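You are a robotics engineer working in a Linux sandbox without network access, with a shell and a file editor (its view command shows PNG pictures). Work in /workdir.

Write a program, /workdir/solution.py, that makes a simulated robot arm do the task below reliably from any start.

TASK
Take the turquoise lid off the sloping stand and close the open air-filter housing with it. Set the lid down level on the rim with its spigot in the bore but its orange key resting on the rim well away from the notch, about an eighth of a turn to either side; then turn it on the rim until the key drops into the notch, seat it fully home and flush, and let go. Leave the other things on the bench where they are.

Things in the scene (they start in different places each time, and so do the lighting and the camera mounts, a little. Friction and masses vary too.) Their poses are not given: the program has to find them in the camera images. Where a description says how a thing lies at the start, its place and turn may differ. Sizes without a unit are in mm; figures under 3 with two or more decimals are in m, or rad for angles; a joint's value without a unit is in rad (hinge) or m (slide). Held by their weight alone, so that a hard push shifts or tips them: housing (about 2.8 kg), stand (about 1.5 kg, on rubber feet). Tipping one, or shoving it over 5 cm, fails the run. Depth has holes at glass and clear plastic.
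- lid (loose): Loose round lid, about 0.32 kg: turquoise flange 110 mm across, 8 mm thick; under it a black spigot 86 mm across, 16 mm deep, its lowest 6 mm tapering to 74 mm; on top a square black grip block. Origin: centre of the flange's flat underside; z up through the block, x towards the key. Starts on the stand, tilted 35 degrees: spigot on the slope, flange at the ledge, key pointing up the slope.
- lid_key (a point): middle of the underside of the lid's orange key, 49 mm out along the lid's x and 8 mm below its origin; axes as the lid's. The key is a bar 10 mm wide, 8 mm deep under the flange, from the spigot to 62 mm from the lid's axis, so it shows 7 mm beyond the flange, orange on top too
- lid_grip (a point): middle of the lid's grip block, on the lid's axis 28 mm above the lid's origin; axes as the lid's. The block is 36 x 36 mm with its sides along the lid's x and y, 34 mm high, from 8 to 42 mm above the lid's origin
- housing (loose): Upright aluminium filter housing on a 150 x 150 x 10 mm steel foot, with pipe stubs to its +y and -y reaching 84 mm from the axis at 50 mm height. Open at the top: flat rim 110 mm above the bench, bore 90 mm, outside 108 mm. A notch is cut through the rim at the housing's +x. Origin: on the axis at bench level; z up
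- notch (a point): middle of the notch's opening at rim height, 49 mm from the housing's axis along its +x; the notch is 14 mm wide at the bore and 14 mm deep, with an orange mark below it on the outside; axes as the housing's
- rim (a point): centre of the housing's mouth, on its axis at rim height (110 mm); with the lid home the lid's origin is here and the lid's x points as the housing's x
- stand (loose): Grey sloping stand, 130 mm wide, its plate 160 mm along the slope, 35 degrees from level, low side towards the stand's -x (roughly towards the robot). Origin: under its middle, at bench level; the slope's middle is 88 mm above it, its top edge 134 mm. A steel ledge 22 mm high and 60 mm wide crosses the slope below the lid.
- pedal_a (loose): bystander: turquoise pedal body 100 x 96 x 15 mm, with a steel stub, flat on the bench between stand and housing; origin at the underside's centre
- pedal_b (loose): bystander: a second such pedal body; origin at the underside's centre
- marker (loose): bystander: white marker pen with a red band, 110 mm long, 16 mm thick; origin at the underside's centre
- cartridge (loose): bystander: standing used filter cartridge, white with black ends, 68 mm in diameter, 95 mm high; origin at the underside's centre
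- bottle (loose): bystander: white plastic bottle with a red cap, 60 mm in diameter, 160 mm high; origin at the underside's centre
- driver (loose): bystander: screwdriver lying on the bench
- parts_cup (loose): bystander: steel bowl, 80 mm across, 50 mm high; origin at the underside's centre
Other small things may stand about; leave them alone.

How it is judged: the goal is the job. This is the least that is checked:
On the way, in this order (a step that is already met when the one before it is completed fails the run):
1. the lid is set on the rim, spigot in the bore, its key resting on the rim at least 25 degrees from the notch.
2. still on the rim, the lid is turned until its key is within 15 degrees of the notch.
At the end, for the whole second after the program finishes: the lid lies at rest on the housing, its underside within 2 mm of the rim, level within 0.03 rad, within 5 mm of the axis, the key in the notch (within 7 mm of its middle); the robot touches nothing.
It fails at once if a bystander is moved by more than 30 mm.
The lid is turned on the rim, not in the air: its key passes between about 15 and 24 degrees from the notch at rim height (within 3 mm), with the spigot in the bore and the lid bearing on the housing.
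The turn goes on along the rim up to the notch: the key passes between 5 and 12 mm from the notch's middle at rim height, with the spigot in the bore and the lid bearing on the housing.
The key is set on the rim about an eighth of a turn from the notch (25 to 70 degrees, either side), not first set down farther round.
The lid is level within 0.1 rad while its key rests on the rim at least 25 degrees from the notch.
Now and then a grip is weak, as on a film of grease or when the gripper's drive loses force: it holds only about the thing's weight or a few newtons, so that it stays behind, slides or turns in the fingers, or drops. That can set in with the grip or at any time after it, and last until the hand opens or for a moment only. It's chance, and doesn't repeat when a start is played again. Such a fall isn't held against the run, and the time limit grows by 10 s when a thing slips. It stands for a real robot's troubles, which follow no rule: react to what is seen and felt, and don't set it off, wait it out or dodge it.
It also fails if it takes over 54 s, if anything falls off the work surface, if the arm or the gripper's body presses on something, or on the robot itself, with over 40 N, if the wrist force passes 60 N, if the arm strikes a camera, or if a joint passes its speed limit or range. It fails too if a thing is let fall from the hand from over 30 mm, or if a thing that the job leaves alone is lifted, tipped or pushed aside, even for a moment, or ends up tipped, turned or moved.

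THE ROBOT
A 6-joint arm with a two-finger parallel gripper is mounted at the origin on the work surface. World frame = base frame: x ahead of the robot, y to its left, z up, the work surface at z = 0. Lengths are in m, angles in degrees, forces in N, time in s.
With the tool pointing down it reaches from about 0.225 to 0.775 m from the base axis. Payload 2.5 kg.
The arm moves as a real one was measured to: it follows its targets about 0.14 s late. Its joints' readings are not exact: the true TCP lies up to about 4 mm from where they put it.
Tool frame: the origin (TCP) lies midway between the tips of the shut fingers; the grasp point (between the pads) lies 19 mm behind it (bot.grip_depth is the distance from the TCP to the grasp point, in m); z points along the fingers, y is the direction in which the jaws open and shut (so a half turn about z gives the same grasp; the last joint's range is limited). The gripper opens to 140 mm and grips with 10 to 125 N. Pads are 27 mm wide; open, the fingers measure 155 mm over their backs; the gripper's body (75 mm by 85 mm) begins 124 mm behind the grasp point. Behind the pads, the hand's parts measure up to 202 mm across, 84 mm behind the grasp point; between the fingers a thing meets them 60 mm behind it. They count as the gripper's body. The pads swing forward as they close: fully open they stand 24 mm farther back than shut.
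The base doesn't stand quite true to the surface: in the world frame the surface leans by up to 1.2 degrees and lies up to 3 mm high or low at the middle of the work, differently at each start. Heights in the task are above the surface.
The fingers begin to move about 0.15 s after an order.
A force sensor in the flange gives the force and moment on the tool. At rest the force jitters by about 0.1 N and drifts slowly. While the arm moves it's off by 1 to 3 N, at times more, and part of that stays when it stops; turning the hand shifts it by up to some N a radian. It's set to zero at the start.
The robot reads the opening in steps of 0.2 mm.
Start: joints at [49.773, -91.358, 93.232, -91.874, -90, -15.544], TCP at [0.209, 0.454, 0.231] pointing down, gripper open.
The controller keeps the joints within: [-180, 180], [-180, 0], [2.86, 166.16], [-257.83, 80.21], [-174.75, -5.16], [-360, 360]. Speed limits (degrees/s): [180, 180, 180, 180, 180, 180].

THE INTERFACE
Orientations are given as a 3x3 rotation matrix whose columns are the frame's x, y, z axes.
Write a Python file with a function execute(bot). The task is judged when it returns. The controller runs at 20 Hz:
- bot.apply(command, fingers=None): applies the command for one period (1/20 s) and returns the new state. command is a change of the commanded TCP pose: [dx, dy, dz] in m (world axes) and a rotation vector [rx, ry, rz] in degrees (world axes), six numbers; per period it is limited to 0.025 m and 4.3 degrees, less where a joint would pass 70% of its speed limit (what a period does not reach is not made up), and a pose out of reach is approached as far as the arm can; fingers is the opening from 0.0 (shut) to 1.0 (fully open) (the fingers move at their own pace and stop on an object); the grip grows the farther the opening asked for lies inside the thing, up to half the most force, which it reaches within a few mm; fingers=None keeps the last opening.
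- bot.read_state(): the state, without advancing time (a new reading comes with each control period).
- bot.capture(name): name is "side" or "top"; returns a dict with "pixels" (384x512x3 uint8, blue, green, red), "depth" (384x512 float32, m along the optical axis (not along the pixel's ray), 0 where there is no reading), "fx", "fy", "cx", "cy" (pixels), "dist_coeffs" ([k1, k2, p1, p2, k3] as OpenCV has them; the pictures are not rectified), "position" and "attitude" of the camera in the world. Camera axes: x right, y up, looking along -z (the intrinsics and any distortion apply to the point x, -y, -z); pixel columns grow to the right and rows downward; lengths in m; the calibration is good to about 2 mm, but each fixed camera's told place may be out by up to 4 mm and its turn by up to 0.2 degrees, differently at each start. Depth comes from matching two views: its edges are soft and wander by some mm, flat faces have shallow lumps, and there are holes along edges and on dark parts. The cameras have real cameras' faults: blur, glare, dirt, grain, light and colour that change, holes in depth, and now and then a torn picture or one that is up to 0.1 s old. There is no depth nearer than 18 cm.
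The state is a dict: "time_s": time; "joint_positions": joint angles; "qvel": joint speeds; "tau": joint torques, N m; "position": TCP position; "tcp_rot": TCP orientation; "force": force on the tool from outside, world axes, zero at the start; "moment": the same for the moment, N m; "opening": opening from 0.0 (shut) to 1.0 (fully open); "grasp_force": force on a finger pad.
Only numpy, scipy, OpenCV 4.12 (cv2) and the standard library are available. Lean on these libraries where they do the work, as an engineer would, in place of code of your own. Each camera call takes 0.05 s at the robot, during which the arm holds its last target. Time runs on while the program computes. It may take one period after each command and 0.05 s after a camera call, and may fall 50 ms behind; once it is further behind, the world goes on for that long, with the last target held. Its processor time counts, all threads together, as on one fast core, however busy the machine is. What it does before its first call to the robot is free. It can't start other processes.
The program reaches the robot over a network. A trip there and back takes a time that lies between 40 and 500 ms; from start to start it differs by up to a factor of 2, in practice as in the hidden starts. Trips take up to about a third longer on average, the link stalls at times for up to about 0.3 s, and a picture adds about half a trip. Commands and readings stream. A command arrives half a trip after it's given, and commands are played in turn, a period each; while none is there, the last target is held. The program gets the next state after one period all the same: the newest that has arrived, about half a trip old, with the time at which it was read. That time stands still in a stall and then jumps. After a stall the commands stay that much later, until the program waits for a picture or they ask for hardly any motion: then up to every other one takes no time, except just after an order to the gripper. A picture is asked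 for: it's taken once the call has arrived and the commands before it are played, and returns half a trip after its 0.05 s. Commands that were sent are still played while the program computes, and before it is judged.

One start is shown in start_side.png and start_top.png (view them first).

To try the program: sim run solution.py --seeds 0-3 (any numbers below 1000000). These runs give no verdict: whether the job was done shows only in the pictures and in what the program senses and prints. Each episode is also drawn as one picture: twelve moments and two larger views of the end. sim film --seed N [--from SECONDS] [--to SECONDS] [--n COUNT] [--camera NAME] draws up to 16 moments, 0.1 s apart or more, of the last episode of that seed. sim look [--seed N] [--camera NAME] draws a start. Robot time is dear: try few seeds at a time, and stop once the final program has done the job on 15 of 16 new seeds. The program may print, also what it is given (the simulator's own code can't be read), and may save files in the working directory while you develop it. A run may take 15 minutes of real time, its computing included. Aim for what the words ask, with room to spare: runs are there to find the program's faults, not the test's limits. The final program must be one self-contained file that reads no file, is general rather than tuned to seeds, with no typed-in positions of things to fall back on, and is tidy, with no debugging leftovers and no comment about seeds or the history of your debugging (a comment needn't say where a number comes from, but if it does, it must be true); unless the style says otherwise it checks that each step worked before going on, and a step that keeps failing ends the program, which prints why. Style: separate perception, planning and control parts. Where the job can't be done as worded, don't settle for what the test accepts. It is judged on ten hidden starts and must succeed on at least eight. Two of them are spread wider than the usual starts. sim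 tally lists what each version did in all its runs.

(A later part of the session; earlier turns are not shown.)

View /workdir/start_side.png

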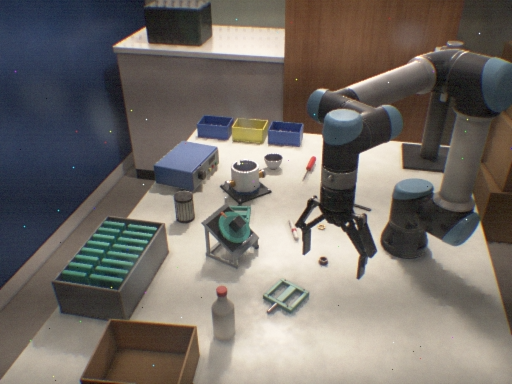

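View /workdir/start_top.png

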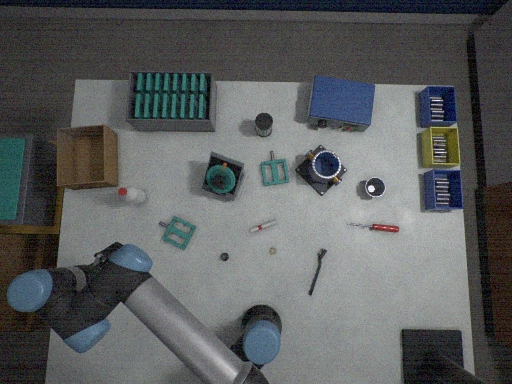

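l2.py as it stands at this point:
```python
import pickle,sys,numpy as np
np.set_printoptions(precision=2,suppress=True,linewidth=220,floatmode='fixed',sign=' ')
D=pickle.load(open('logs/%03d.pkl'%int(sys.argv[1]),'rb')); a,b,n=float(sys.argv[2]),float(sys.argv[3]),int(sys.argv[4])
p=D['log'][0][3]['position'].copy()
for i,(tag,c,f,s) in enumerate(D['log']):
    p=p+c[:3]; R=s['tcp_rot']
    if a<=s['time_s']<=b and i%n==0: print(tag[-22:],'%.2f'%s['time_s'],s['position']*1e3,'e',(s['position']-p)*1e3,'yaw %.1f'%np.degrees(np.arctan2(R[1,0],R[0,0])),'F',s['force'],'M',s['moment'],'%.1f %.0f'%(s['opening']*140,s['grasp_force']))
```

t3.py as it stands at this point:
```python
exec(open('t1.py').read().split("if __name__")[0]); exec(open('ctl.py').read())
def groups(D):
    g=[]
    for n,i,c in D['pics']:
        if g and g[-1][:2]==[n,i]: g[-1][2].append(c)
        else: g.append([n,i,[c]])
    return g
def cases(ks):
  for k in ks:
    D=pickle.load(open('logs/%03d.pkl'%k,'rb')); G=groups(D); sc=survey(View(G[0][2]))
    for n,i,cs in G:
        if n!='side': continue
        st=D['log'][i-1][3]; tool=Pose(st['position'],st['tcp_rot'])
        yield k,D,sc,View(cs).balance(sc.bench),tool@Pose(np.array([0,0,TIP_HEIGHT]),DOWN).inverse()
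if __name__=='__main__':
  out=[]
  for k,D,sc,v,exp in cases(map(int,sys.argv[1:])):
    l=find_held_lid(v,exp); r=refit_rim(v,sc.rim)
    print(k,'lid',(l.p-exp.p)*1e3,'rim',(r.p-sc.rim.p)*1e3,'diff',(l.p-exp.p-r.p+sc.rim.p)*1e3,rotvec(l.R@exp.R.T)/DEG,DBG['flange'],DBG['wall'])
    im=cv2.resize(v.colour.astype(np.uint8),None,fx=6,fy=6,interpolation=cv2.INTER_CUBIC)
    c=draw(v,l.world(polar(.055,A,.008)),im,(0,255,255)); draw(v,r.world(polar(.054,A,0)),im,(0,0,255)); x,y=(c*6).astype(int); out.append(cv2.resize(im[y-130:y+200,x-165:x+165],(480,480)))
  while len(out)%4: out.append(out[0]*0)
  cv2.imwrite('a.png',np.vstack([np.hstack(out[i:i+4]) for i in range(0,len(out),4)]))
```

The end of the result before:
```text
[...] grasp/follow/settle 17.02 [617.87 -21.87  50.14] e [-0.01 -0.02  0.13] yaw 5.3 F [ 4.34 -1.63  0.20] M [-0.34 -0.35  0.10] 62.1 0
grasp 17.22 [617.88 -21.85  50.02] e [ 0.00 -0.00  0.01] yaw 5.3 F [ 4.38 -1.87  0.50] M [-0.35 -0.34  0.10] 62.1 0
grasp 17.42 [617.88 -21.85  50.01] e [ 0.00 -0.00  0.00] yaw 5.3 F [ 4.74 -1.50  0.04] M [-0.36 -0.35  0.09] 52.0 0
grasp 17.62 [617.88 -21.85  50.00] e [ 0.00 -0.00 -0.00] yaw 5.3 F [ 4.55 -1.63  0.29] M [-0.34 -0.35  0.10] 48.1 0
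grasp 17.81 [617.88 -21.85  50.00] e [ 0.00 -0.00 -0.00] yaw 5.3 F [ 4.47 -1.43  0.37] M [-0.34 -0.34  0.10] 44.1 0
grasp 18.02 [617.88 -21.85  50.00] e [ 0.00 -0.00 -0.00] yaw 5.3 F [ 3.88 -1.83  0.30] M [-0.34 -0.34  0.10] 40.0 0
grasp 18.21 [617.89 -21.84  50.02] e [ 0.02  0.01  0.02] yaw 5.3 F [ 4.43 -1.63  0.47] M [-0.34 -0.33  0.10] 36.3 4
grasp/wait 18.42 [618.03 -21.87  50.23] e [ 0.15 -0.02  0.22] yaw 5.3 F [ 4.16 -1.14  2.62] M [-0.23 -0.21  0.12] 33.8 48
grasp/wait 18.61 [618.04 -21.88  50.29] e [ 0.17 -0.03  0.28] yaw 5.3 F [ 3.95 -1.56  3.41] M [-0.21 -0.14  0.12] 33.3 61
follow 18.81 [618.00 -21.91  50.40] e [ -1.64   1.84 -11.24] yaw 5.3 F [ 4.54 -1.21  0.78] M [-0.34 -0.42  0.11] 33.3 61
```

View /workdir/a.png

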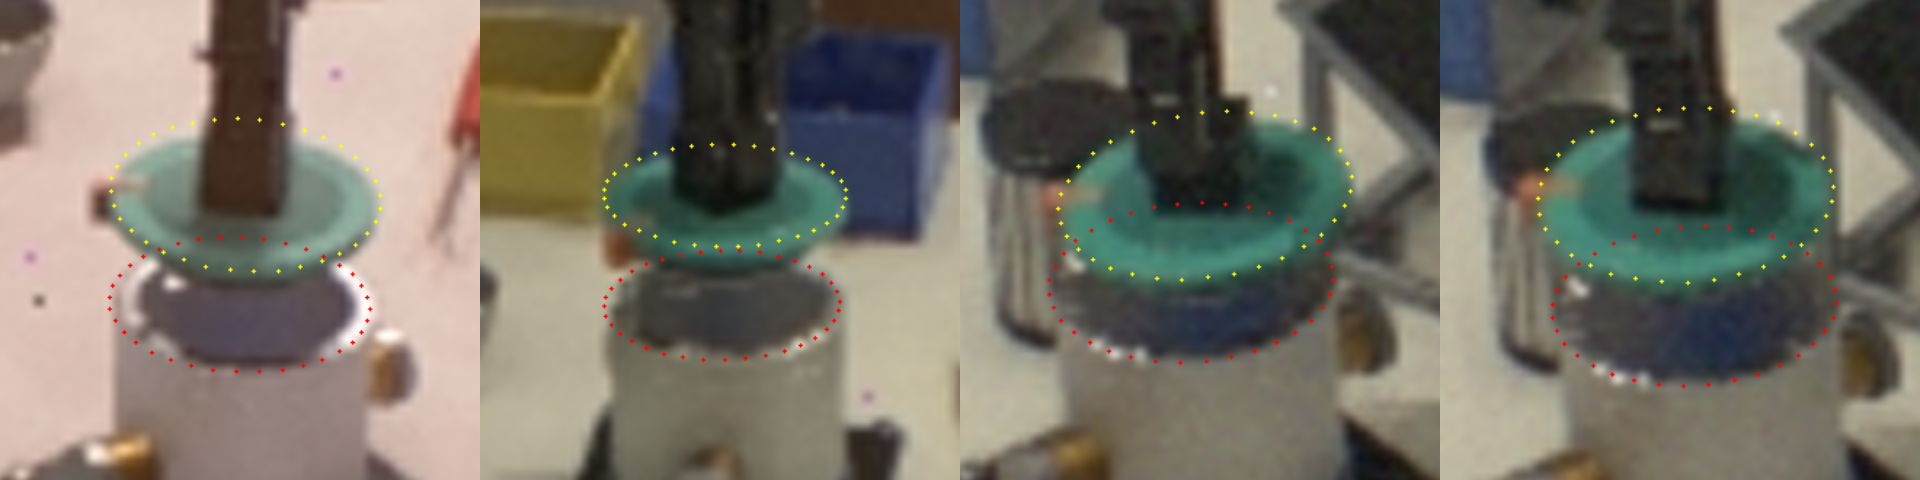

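```bash
cd /workdir; mkdir -p data2; cat > grab2.py <<'E'
import pickle, os, time
def execute(bot):
    out={'top':[bot.capture('top') for i in range(3)],'side':[bot.capture('side')]}
    pickle.dump(out,open('data2/%d.pkl'%(int(out['top'][0]['position'][0]*1e9)),'wb'))
E
sim run grab2.py --seeds 100-139 | grep -c ran
cat > t7.py <<'E'
exec(open('t3.py').read().split("if __name__=='__main__':\n  out=[]\n  for k,D")[0])
import glob
S=[pickle.load(open(f,'rb'))['top'] for f in sorted(glob.glob('data2/*'))]+[groups(pickle.load(open('logs/%03d.pkl'%k,'rb')))[0][2] for k in (23,8)]
out=[]
for k,cs in enumerate(S):
    DBG.clear(); v=View(cs)
    try:
        sc=survey(v); l=sc.lid; h=sc.rim; make_plan(sc,Pose(np.array([.2,.45,.23]),turn([0,0,1.14])@DOWN))
        print(k,'H',(h.p[:2]*1e3).round(),'%.0f'%(h.yaw/DEG),'foot',DBG['foot'],'notch %.1f %.1f'%tuple(sum(x) for x in DBG['notch']),'L',(l.p[:2]*1e3).round(),'h %.1f yaw %.0f d %.1f tilt %.1f'%(sc.bench.local(l.p)[2]*1e3,l.yaw/DEG,(l.yaw-np.arctan2(-l.z[1],-l.z[0]))/DEG,angle_between(l.z,sc.bench.z)/DEG),DBG['like'],DBG['flange'],DBG['key'],DBG['room'])
        x,y=cv2.projectPoints(v.camera.local(l.p[None]),np.zeros(3),np.zeros(3),v.K,v.distortion)[0][0,0].astype(int)
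        c=v.colour[y-24:y+24,x-24:x+24].astype(np.uint8); m=np.dstack([v.is_turquoise[y-24:y+24,x-24:x+24].astype(np.uint8)*255]*3)
        out.append(cv2.resize(np.hstack([c,m]),None,fx=3,fy=3,interpolation=0))
    except Failure as e: print(k,'FAIL',e,DBG); cv2.imwrite('fail%d.png'%k,cv2.resize(v.colour.astype(np.uint8),None,fx=2,fy=2))
while len(out)%6: out.append(out[0]*0)
cv2.imwrite('a.png',np.vstack([np.hstack(out[i:i+6]) for i in range(0,len(out),6)]))
E
OMP_NUM_THREADS=1 python3 t7.py
```

View /workdir/a.png

```text
40
0 H [481. 262.] -44 foot [-0.   0.  -0.6] notch 11.5 -0.2 L [ 550. -203.] h 101.9 yaw 4 d 0.2 tilt 35.0 [0.88] (90, 290, 0.0, 0.57) (0.16, -0.17) 0.012
1 H [ 589. -206.] -3 foot [-0.   0.  -0.6] notch 9.6 0.6 L [664.  70.] h 102.2 yaw -31 d -2.9 tilt 35.0 [0.83] (90, 286, -0.1, 1.04) (0.18, -0.28) 0.012
2 H [ 451. -168.] 9 foot [ 0.  -0.  -0.3] notch 13.7 -0.1 L [485. 138.] h 100.8 yaw -0 d 0.4 tilt 35.0 [0.87] (90, 298, -0.4, 0.57) (0.15, -0.24) 0.012
3 H [ 622. -144.] 1 foot [ 0.  -0.1 -1.1] notch 14.1 -0.4 L [605. 132.] h 102.8 yaw 0 d -3.7 tilt 35.0 [0.9] (90, 294, -0.5, 0.21) (0.13, -0.16) 0.012
4 H [602.  91.] 11 foot [ 0.  -0.   0.2] notch 10.2 0.3 L [ 428. -244.] h 102.6 yaw 3 d 1.3 tilt 35.0 [0.83] (89, 255, -0.5, 0.37) (0.13, -0.2) 0.012
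5 H [465. 328.] -29 foot [-0.  -0.   0.4] notch 11.4 -1.0 L [ 571. -174.] h 101.5 yaw 28 d 4.6 tilt 35.0 [0.86] (90, 256, -0.5, 0.49) (0.13, -0.15) 0.012
6 H [ 569. -288.] 35 foot [ 0.   0.  -0.4] notch 11.3 2.5 L [569. 132.] h 102.2 yaw 10 d -1.5 tilt 35.0 [0.88] (90, 295, -0.5, 0.56) (0.14, -0.2) 0.012
7 H [646. 116.] -27 foot [ 0.1 -0.   0.4] notch 12.6 0.1 L [ 516. -314.] h 101.9 yaw -16 d 1.8 tilt 35.0 [0.79] (90, 284, -0.5, 0.49) (0.16, -0.23) 0.012
8 H [ 474. -191.] -16 foot [-0.  -0.  -0.6] notch 11.8 -1.1 L [424. 271.] h 100.4 yaw 23 d 2.7 tilt 35.0 [0.84] (90, 296, -0.4, 0.34) (0.13, -0.27) 0.012
9 H [485. 190.] -14 foot [-0.  -0.  -0.1] notch 8.5 -1.2 L [ 618. -149.] h 102.5 yaw 11 d -1.0 tilt 35.0 [0.9] (90, 286, -0.6, 0.43) (0.15, -0.15) 0.012
10 H [518. 229.] 38 foot [-0.   0.  -0.4] notch 9.7 1.1 L [ 546. -271.] h 101.2 yaw 20 d 3.4 tilt 35.0 [0.9] (90, 237, -0.9, 0.56) (0.09, -0.13) 0.012
11 H [470. 104.] 45 foot [ 0.  -0.  -0.9] notch 13.1 -0.8 L [ 552. -251.] h 101.3 yaw -20 d 4.9 tilt 35.0 [0.83] (90, 308, -0.5, 0.33) (0.16, -0.26) 0.012
12 H [482. 254.] -18 foot [-0.   0.  -0.6] notch 11.1 1.5 L [ 529. -205.] h 102.0 yaw 22 d -1.5 tilt 35.0 [0.73] (90, 243, -0.6, 0.53) (0.1, -0.2) 0.012
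13 H [ 469. -150.] 33 foot [-0.  -0.  -0.4] notch 7.7 3.2 L [484. 125.] h 101.1 yaw -24 d -1.8 tilt 35.0 [0.0, 0.92] (90, 263, -1.0, 0.38) (0.16, -0.18) 0.012
14 H [ 449. -127.] -26 foot [ 0.  -0.  -0.4] notch 10.1 0.7 L [464. 186.] h 100.7 yaw 21 d -1.7 tilt 35.0 [0.85] (90, 284, -0.5, 0.45) (0.14, -0.21) 0.012
15 H [ 495. -237.] -9 foot [ 0.   0.  -0.7] notch 10.0 -1.1 L [489. 214.] h 101.6 yaw -11 d -2.8 tilt 35.0 [0.79] (90, 255, -0.9, 0.68) (0.21, -0.25) 0.012
16 H [449. 237.] -32 foot [-0.   0.  -0.9] notch 11.8 1.6 L [ 428. -265.] h 100.9 yaw -4 d -0.1 tilt 35.0 [0.78] (90, 280, -0.5, 0.59) (0.16, -0.23) 0.012
17 H [568. 148.] 21 foot [ 0.   0.  -0.6] notch 7.4 -0.4 L [ 505. -315.] h 101.1 yaw 23 d 1.1 tilt 35.0 [0.69] (90, 234, -0.5, 0.48) (0.15, -0.25) 0.012
18 H [ 564. -201.] 29 foot [ 0.   0.  -0.2] notch 5.3 3.4 L [507. 255.] h 101.6 yaw 15 d -2.2 tilt 35.0 [0.92] (89, 227, -0.9, 1.24) (0.12, -0.15) 0.012
19 H [614. 214.] 7 foot [-0. -0. -1.] notch 7.9 0.3 L [ 466. -312.] h 101.0 yaw -3 d 3.2 tilt 35.0 [0.79] (90, 274, -0.8, 0.51) (0.2, -0.24) 0.012
20 H [465. 186.] 10 foot [ 0. -0. -1.] notch 8.2 -0.7 L [ 554. -154.] h 101.5 yaw -25 d -0.9 tilt 35.0 [0.86] (90, 303, -0.4, 0.42) (0.17, -0.24) 0.012
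21 H [ 598. -249.] 36 foot [ 0.   0.  -0.5] notch 10.3 -0.0 L [456. 190.] h 101.2 yaw 7 d -1.5 tilt 35.0 [0.86] (90, 277, -0.4, 0.28) (0.16, -0.25) 0.012
22 H [615. 270.] 0 foot [-0.   0.  -0.1] notch 7.0 -0.1 L [ 493. -309.] h 101.5 yaw -16 d 4.0 tilt 35.0 [0.82] (90, 305, -0.4, 0.39) (0.15, -0.19) 0.012
23 H [567. 150.] 7 foot [-0.   0.  -0.8] notch 7.9 -1.3 L [ 607. -304.] h 102.4 yaw 12 d -1.7 tilt 35.0 [0.83] (88, 270, -0.1, 0.57) (0.19, -0.17) 0.012
24 H [400. 303.] 44 foot [-0.  -0.  -0.9] notch 12.8 0.2 L [ 525. -277.] h 101.8 yaw 22 d 1.7 tilt 35.0 [0.74] (89, 234, -0.4, 0.53) (0.15, -0.19) 0.012
25 H [555. 283.] 40 foot [ 0.   0.  -0.5] notch 7.7 -0.5 L [ 592. -294.] h 101.9 yaw -3 d 3.3 tilt 35.0 [0.86] (90, 280, -0.7, 0.67) (0.15, -0.19) 0.012
26 H [ 608. -219.] 19 foot [ 0.   0.  -0.6] notch 10.8 0.1 L [562. 170.] h 102.0 yaw -6 d 0.9 tilt 35.0 [0.83] (90, 299, -0.9, 0.39) (0.2, -0.21) 0.012
27 H [574. 200.] -13 foot [ 0.   0.  -0.5] notch 9.3 -0.1 L [ 501. -189.] h 102.1 yaw -13 d -0.8 tilt 35.0 [0.81] (90, 283, 0.2, 0.77) (0.15, -0.21) 0.012
28 H [ 514. -279.] -29 foot [ 0.  -0.  -0.4] notch 8.0 -2.8 L [445.  77.] h 101.4 yaw -19 d -2.4 tilt 35.0 [0.0, 0.84] (90, 267, -0.5, 0.65) (0.17, -0.22) 0.012
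29 H [598. 207.] 41 foot [ 0.  -0.  -0.6] notch 11.1 0.0 L [ 597. -187.] h 101.5 yaw -5 d 0.7 tilt 35.0 [0.93] (90, 294, -0.5, 0.32) (0.14, -0.2) 0.012
30 H [600. 144.] -33 foot [ 0.  -0.  -1.1] notch 11.4 0.7 L [ 481. -173.] h 100.8 yaw -36 d -0.4 tilt 35.0 [0.83] (90, 307, -0.4, 0.35) (0.17, -0.24) 0.012
31 H [572. 128.] 14 foot [ 0.  -0.  -0.9] notch 9.1 -0.7 L [ 644. -132.] h 100.9 yaw 13 d 1.1 tilt 35.0 [0.84] (88, 291, 0.3, 0.89) (0.13, -0.21) 0.012
32 H [ 440. -251.] 26 foot [ 0.  0. -0.] notch 8.5 0.0 L [635. 206.] h 100.5 yaw -1 d -3.3 tilt 35.0 [0.84] (90, 303, -0.0, 1.39) (0.14, -0.21) 0.012
33 H [602. 239.] -42 foot [-0.   0.  -1.1] notch 8.4 1.1 L [ 491. -110.] h 100.2 yaw 29 d -0.3 tilt 35.0 [0.0, 0.79] (90, 259, -0.8, 0.7) (0.15, -0.23) 0.012
34 H [596. 159.] 14 foot [-0.   0.  -0.7] notch 9.2 1.0 L [ 502. -319.] h 100.1 yaw 25 d 2.4 tilt 35.0 [0.73] (90, 219, -1.3, 0.75) (0.14, -0.23) 0.012
35 H [634. 242.] -12 foot [ 0.   0.  -0.9] notch 10.0 -0.1 L [ 647. -160.] h 101.8 yaw -26 d -2.7 tilt 35.0 [0.85] (90, 312, 0.3, 0.4) (0.16, -0.21) 0.012
36 H [575. 138.] -34 foot [-0.   0.  -0.6] notch 10.0 0.2 L [ 490. -227.] h 101.0 yaw -2 d -1.7 tilt 35.0 [0.83] (90, 278, -0.6, 0.31) (0.16, -0.22) 0.012
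37 H [ 545. -158.] -9 foot [-0.  -0.  -0.2] notch 10.8 0.1 L [592. 329.] h 101.1 yaw 1 d -1.1 tilt 35.0 [0.82] (90, 295, -0.4, 0.37) (0.17, -0.24) 0.012
38 H [491. 310.] -39 foot [-0.   0.  -0.7] notch 9.4 -1.9 L [ 604. -236.] h 102.2 yaw -17 d 2.6 tilt 35.0 [0.96] (90, 203, 0.9, 0.93) (0.08, -0.11) 0.012
39 H [642. -99.] 23 foot [ 0.  -0.  -0.5] notch 8.5 0.0 L [502. 235.] h 101.2 yaw 0 d -3.0 tilt 35.0 [0.8] (90, 269, -0.4, 0.34) (0.14, -0.21) 0.012
40 H [476. 212.] -36 foot [-0.  -0.  -0.5] notch 7.0 1.6 L [ 610. -124.] h 101.9 yaw -9 d 0.6 tilt 35.0 [0.87] (86, 211, -0.6, 0.27) (0.09, -0.1) 0.012
41 H [650. 104.] -39 foot [-0.  -0.  -1.1] notch 11.1 0.3 L [ 659. -131.] h 100.6 yaw -8 d -0.1 tilt 35.0 [0.94] (90, 298, -0.8, 0.44) (0.07, -0.17) 0.012
```

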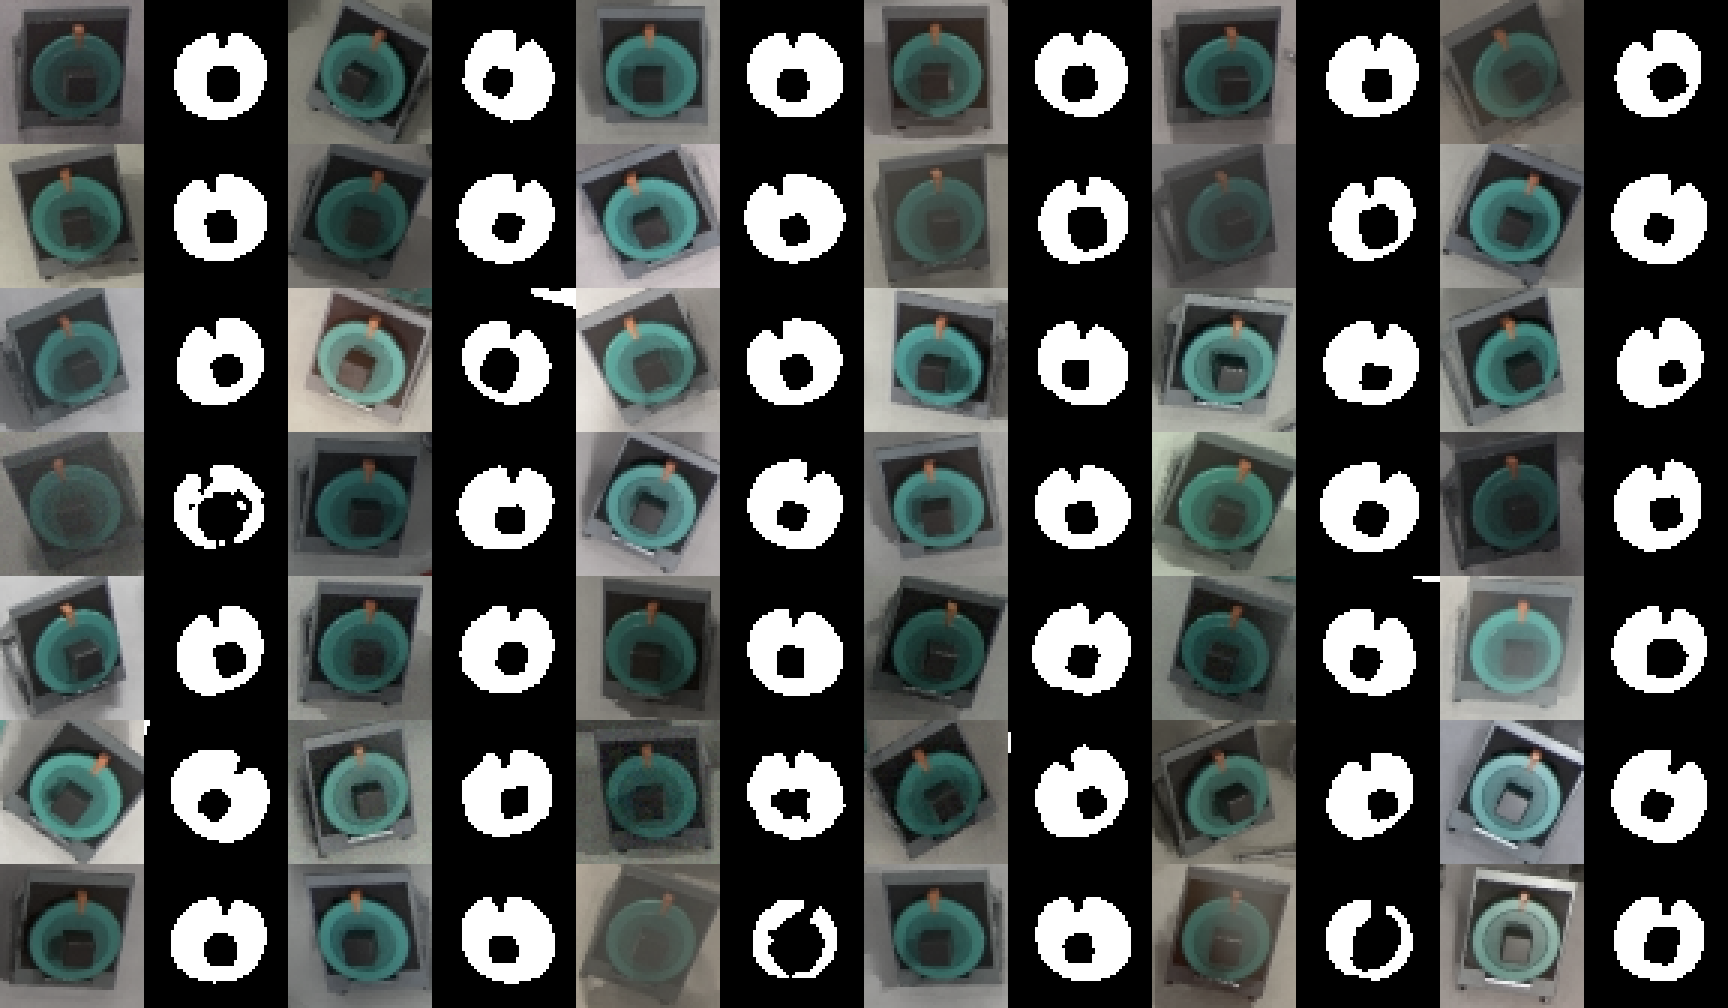

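```bash
cd /workdir; cat > tl.py <<'E'
import pickle,sys
for k in sys.argv[1:]:
    L=pickle.load(open('logs/%03d.pkl'%int(k),'rb'))['log']; last=None; o=[]
    for l in L:
        t=l[0].replace('/settle','').replace('/wait','')
        if t!=last: o.append('%s@%.1f'%(t.split('/')[-1] if t!='follow' else 'MOVE',l[3]['time_s'])); last=t
        if 'settle' in l[0] and not o[-1].startswith('('): o.append('(s%.1f)'%l[3]['time_s'])
    print(k,' '.join(o))
E
python3 tl.py 22 21 17; python3 l2.py 22 19.3 23 3
```

```text
22 MOVE@0.8 (s2.8) follow@3.3 (s4.4) grasp@5.0 MOVE@6.8 (s10.3) follow@11.8 (s12.6) set_down@12.9 sink@13.2 turn_home@19.6 turn_to_drop@20.0 let_go@21.5 release@21.7 MOVE@22.4 (s25.0) follow@28.8 (s29.9) grasp@30.4 MOVE@32.1 (s33.4) follow@34.7 (s35.7) set_down@36.0 sink@36.2 turn_home@42.4 turn_to_drop@42.8 sink@47.1 let_go@49.8 release@50.0 MOVE@50.7 (s51.3)
21 MOVE@0.6 (s4.0) follow@4.5 (s5.7) grasp@6.0 MOVE@7.7 (s10.4) follow@11.4 (s12.3) set_down@12.6 sink@12.8 let_go@16.6 release@16.8 MOVE@17.5 (s19.8) follow@23.1 (s24.2) grasp@24.5 MOVE@26.2 (s27.1) follow@28.0 (s29.0) set_down@29.3 sink@29.5 turn_home@32.9 turn_to_drop@33.3 sink@36.8 let_go@39.0 release@39.2 MOVE@39.9 (s42.3)
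17 MOVE@0.7 (s4.5) follow@5.0 (s6.2) grasp@6.7 MOVE@8.3 (s12.6) follow@13.7 (s14.6) set_down@15.0 sink@15.3 turn_home@19.1 turn_to_drop@19.5 sink@23.1 let_go@25.6 release@25.9 MOVE@26.5 (s28.9)
land/set_down/sink 19.31 [655.35 -76.29 136.89] e [ 0.27 -0.04  0.79] yaw 59.1 F [-2.38 -0.01  6.41] M [ 0.23  0.63  0.09] 33.3 62
land/set_down/sink 19.46 [655.33 -76.32 136.83] e [ 0.36 -0.03  0.79] yaw 59.1 F [-2.58 -0.28  7.36] M [ 0.27  0.62  0.09] 33.3 62
turn_home 19.61 [655.30 -76.34 136.80] e [ 0.36 -0.05  0.20] yaw 59.1 F [-1.98 -0.07  7.15] M [ 0.31  0.52  0.08] 33.3 62
turn_home 19.76 [655.26 -76.29 136.92] e [ 0.33  0.00  0.29] yaw 59.1 F [-0.22  0.40  3.98] M [ 0.35 -0.14  0.02] 33.3 62
turn_home 19.89 [655.25 -76.26 136.99] e [ 0.32  0.03  0.21] yaw 59.1 F [-0.18  0.84  3.44] M [ 0.31 -0.38 -0.01] 33.3 62
turn_home/turn_to_drop 20.05 [655.25 -76.25 137.03] e [ 0.30  0.05  0.23] yaw 59.1 F [ 0.55  0.48  1.97] M [ 0.30 -0.52 -0.03] 33.3 62
turn_home/turn_to_drop 20.19 [655.23 -76.24 137.06] e [ 0.23  0.10  0.20] yaw 59.1 F [ 0.46  0.50  1.75] M [ 0.35 -0.45 -0.02] 33.3 62
turn_home/turn_to_drop 20.37 [655.06 -76.15 137.07] e [-0.01  0.23  0.22] yaw 58.3 F [-1.11  0.92  3.07] M [ 0.53  0.20  0.08] 33.3 62
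turn_home/turn_to_drop 20.50 [655.06 -76.19 137.09] e [-0.08  0.24  0.21] yaw 56.8 F [-1.13  1.11  3.07] M [ 0.53  0.26  0.07] 33.3 62
turn_home/turn_to_drop 20.66 [655.14 -76.21 137.10] e [-0.07  0.28  0.21] yaw 54.5 F [-1.09  1.20  3.18] M [ 0.58  0.26  0.08] 33.3 62
turn_home/turn_to_drop 20.71 [655.17 -76.24 137.11] e [-0.09  0.29  0.21] yaw 53.7 F [-1.36  1.25  2.85] M [ 0.56  0.25  0.08] 33.3 62
turn_home/turn_to_drop 20.97 [655.28 -76.31 137.12] e [-0.02  0.26  0.21] yaw 50.2 F [-1.80  1.11  3.36] M [ 0.58  0.21  0.07] 33.3 62
turn_home/turn_to_drop 21.12 [655.32 -76.35 137.13] e [-0.04  0.28  0.21] yaw 48.6 F [-1.57  0.84  2.82] M [ 0.58  0.20  0.08] 33.3 62
turn_home/turn_to_drop 21.26 [655.38 -76.39 137.15] e [-0.04  0.31  0.22] yaw 46.7 F [-0.94  1.14  2.91] M [ 0.59  0.17  0.07] 33.3 62
turn_home/turn_to_drop 21.41 [655.45 -76.44 137.16] e [-0.03  0.32  0.21] yaw 44.4 F [-1.68  1.71  2.58] M [ 0.58  0.16  0.10] 33.3 62
let_go/wait 21.55 [655.37 -76.66 136.87] e [-0.14  0.12 -0.64] yaw 42.1 F [-0.58  0.63  0.19] M [ 0.05 -0.03  0.02] 36.7 0
let_go/release 21.71 [655.67 -76.84 137.35] e [ 0.16 -0.06 -0.16] yaw 39.7 F [-0.72  0.69  2.73] M [-0.00  0.03  0.09] 32.9 63
let_go/release 21.87 [655.50 -76.76 137.45] e [-0.01  0.02 -0.06] yaw 38.8 F [-0.25  0.46 -0.43] M [ 0.04 -0.01  0.05] 32.9 63
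let_go/release 22.01 [655.48 -76.75 137.45] e [-0.03  0.04 -0.06] yaw 38.7 F [-0.31  0.66 -0.34] M [ 0.06 -0.01  0.05] 32.9 63
let_go/release 22.16 [655.37 -76.74 137.26] e [-0.13  0.04 -0.24] yaw 38.7 F [-0.52  0.43  0.03] M [ 0.01  0.01  0.01] 39.8 0
let_go/release 22.30 [655.50 -76.78 137.50] e [-0.00  0.00 -0.01] yaw 38.7 F [-0.51  0.57  0.32] M [ 0.00 -0.00  0.02] 54.0 0
follow 22.45 [655.50 -76.78 137.51] e [-0.01 -0.00 -0.85] yaw 38.7 F [-0.57  0.82 -0.47] M [ 0.00 -0.01  0.02] 62.1 0
follow 22.61 [655.50 -76.78 137.51] e [ -0.09  -0.06 -12.29] yaw 38.7 F [-0.55  0.42 -0.11] M [ 0.01 -0.00  0.02] 62.1 0
follow 22.77 [655.39 -76.72 139.67] e [ -0.34  -0.08 -28.14] yaw 38.7 F [-0.64  0.22 -0.94] M [ 0.00 -0.00  0.03] 62.1 0
follow 22.84 [655.42 -76.68 144.17] e [ -0.41  -0.11 -37.24] yaw 38.7 F [-0.77 -0.30 -0.59] M [-0.00 -0.00  0.02] 62.1 0
```

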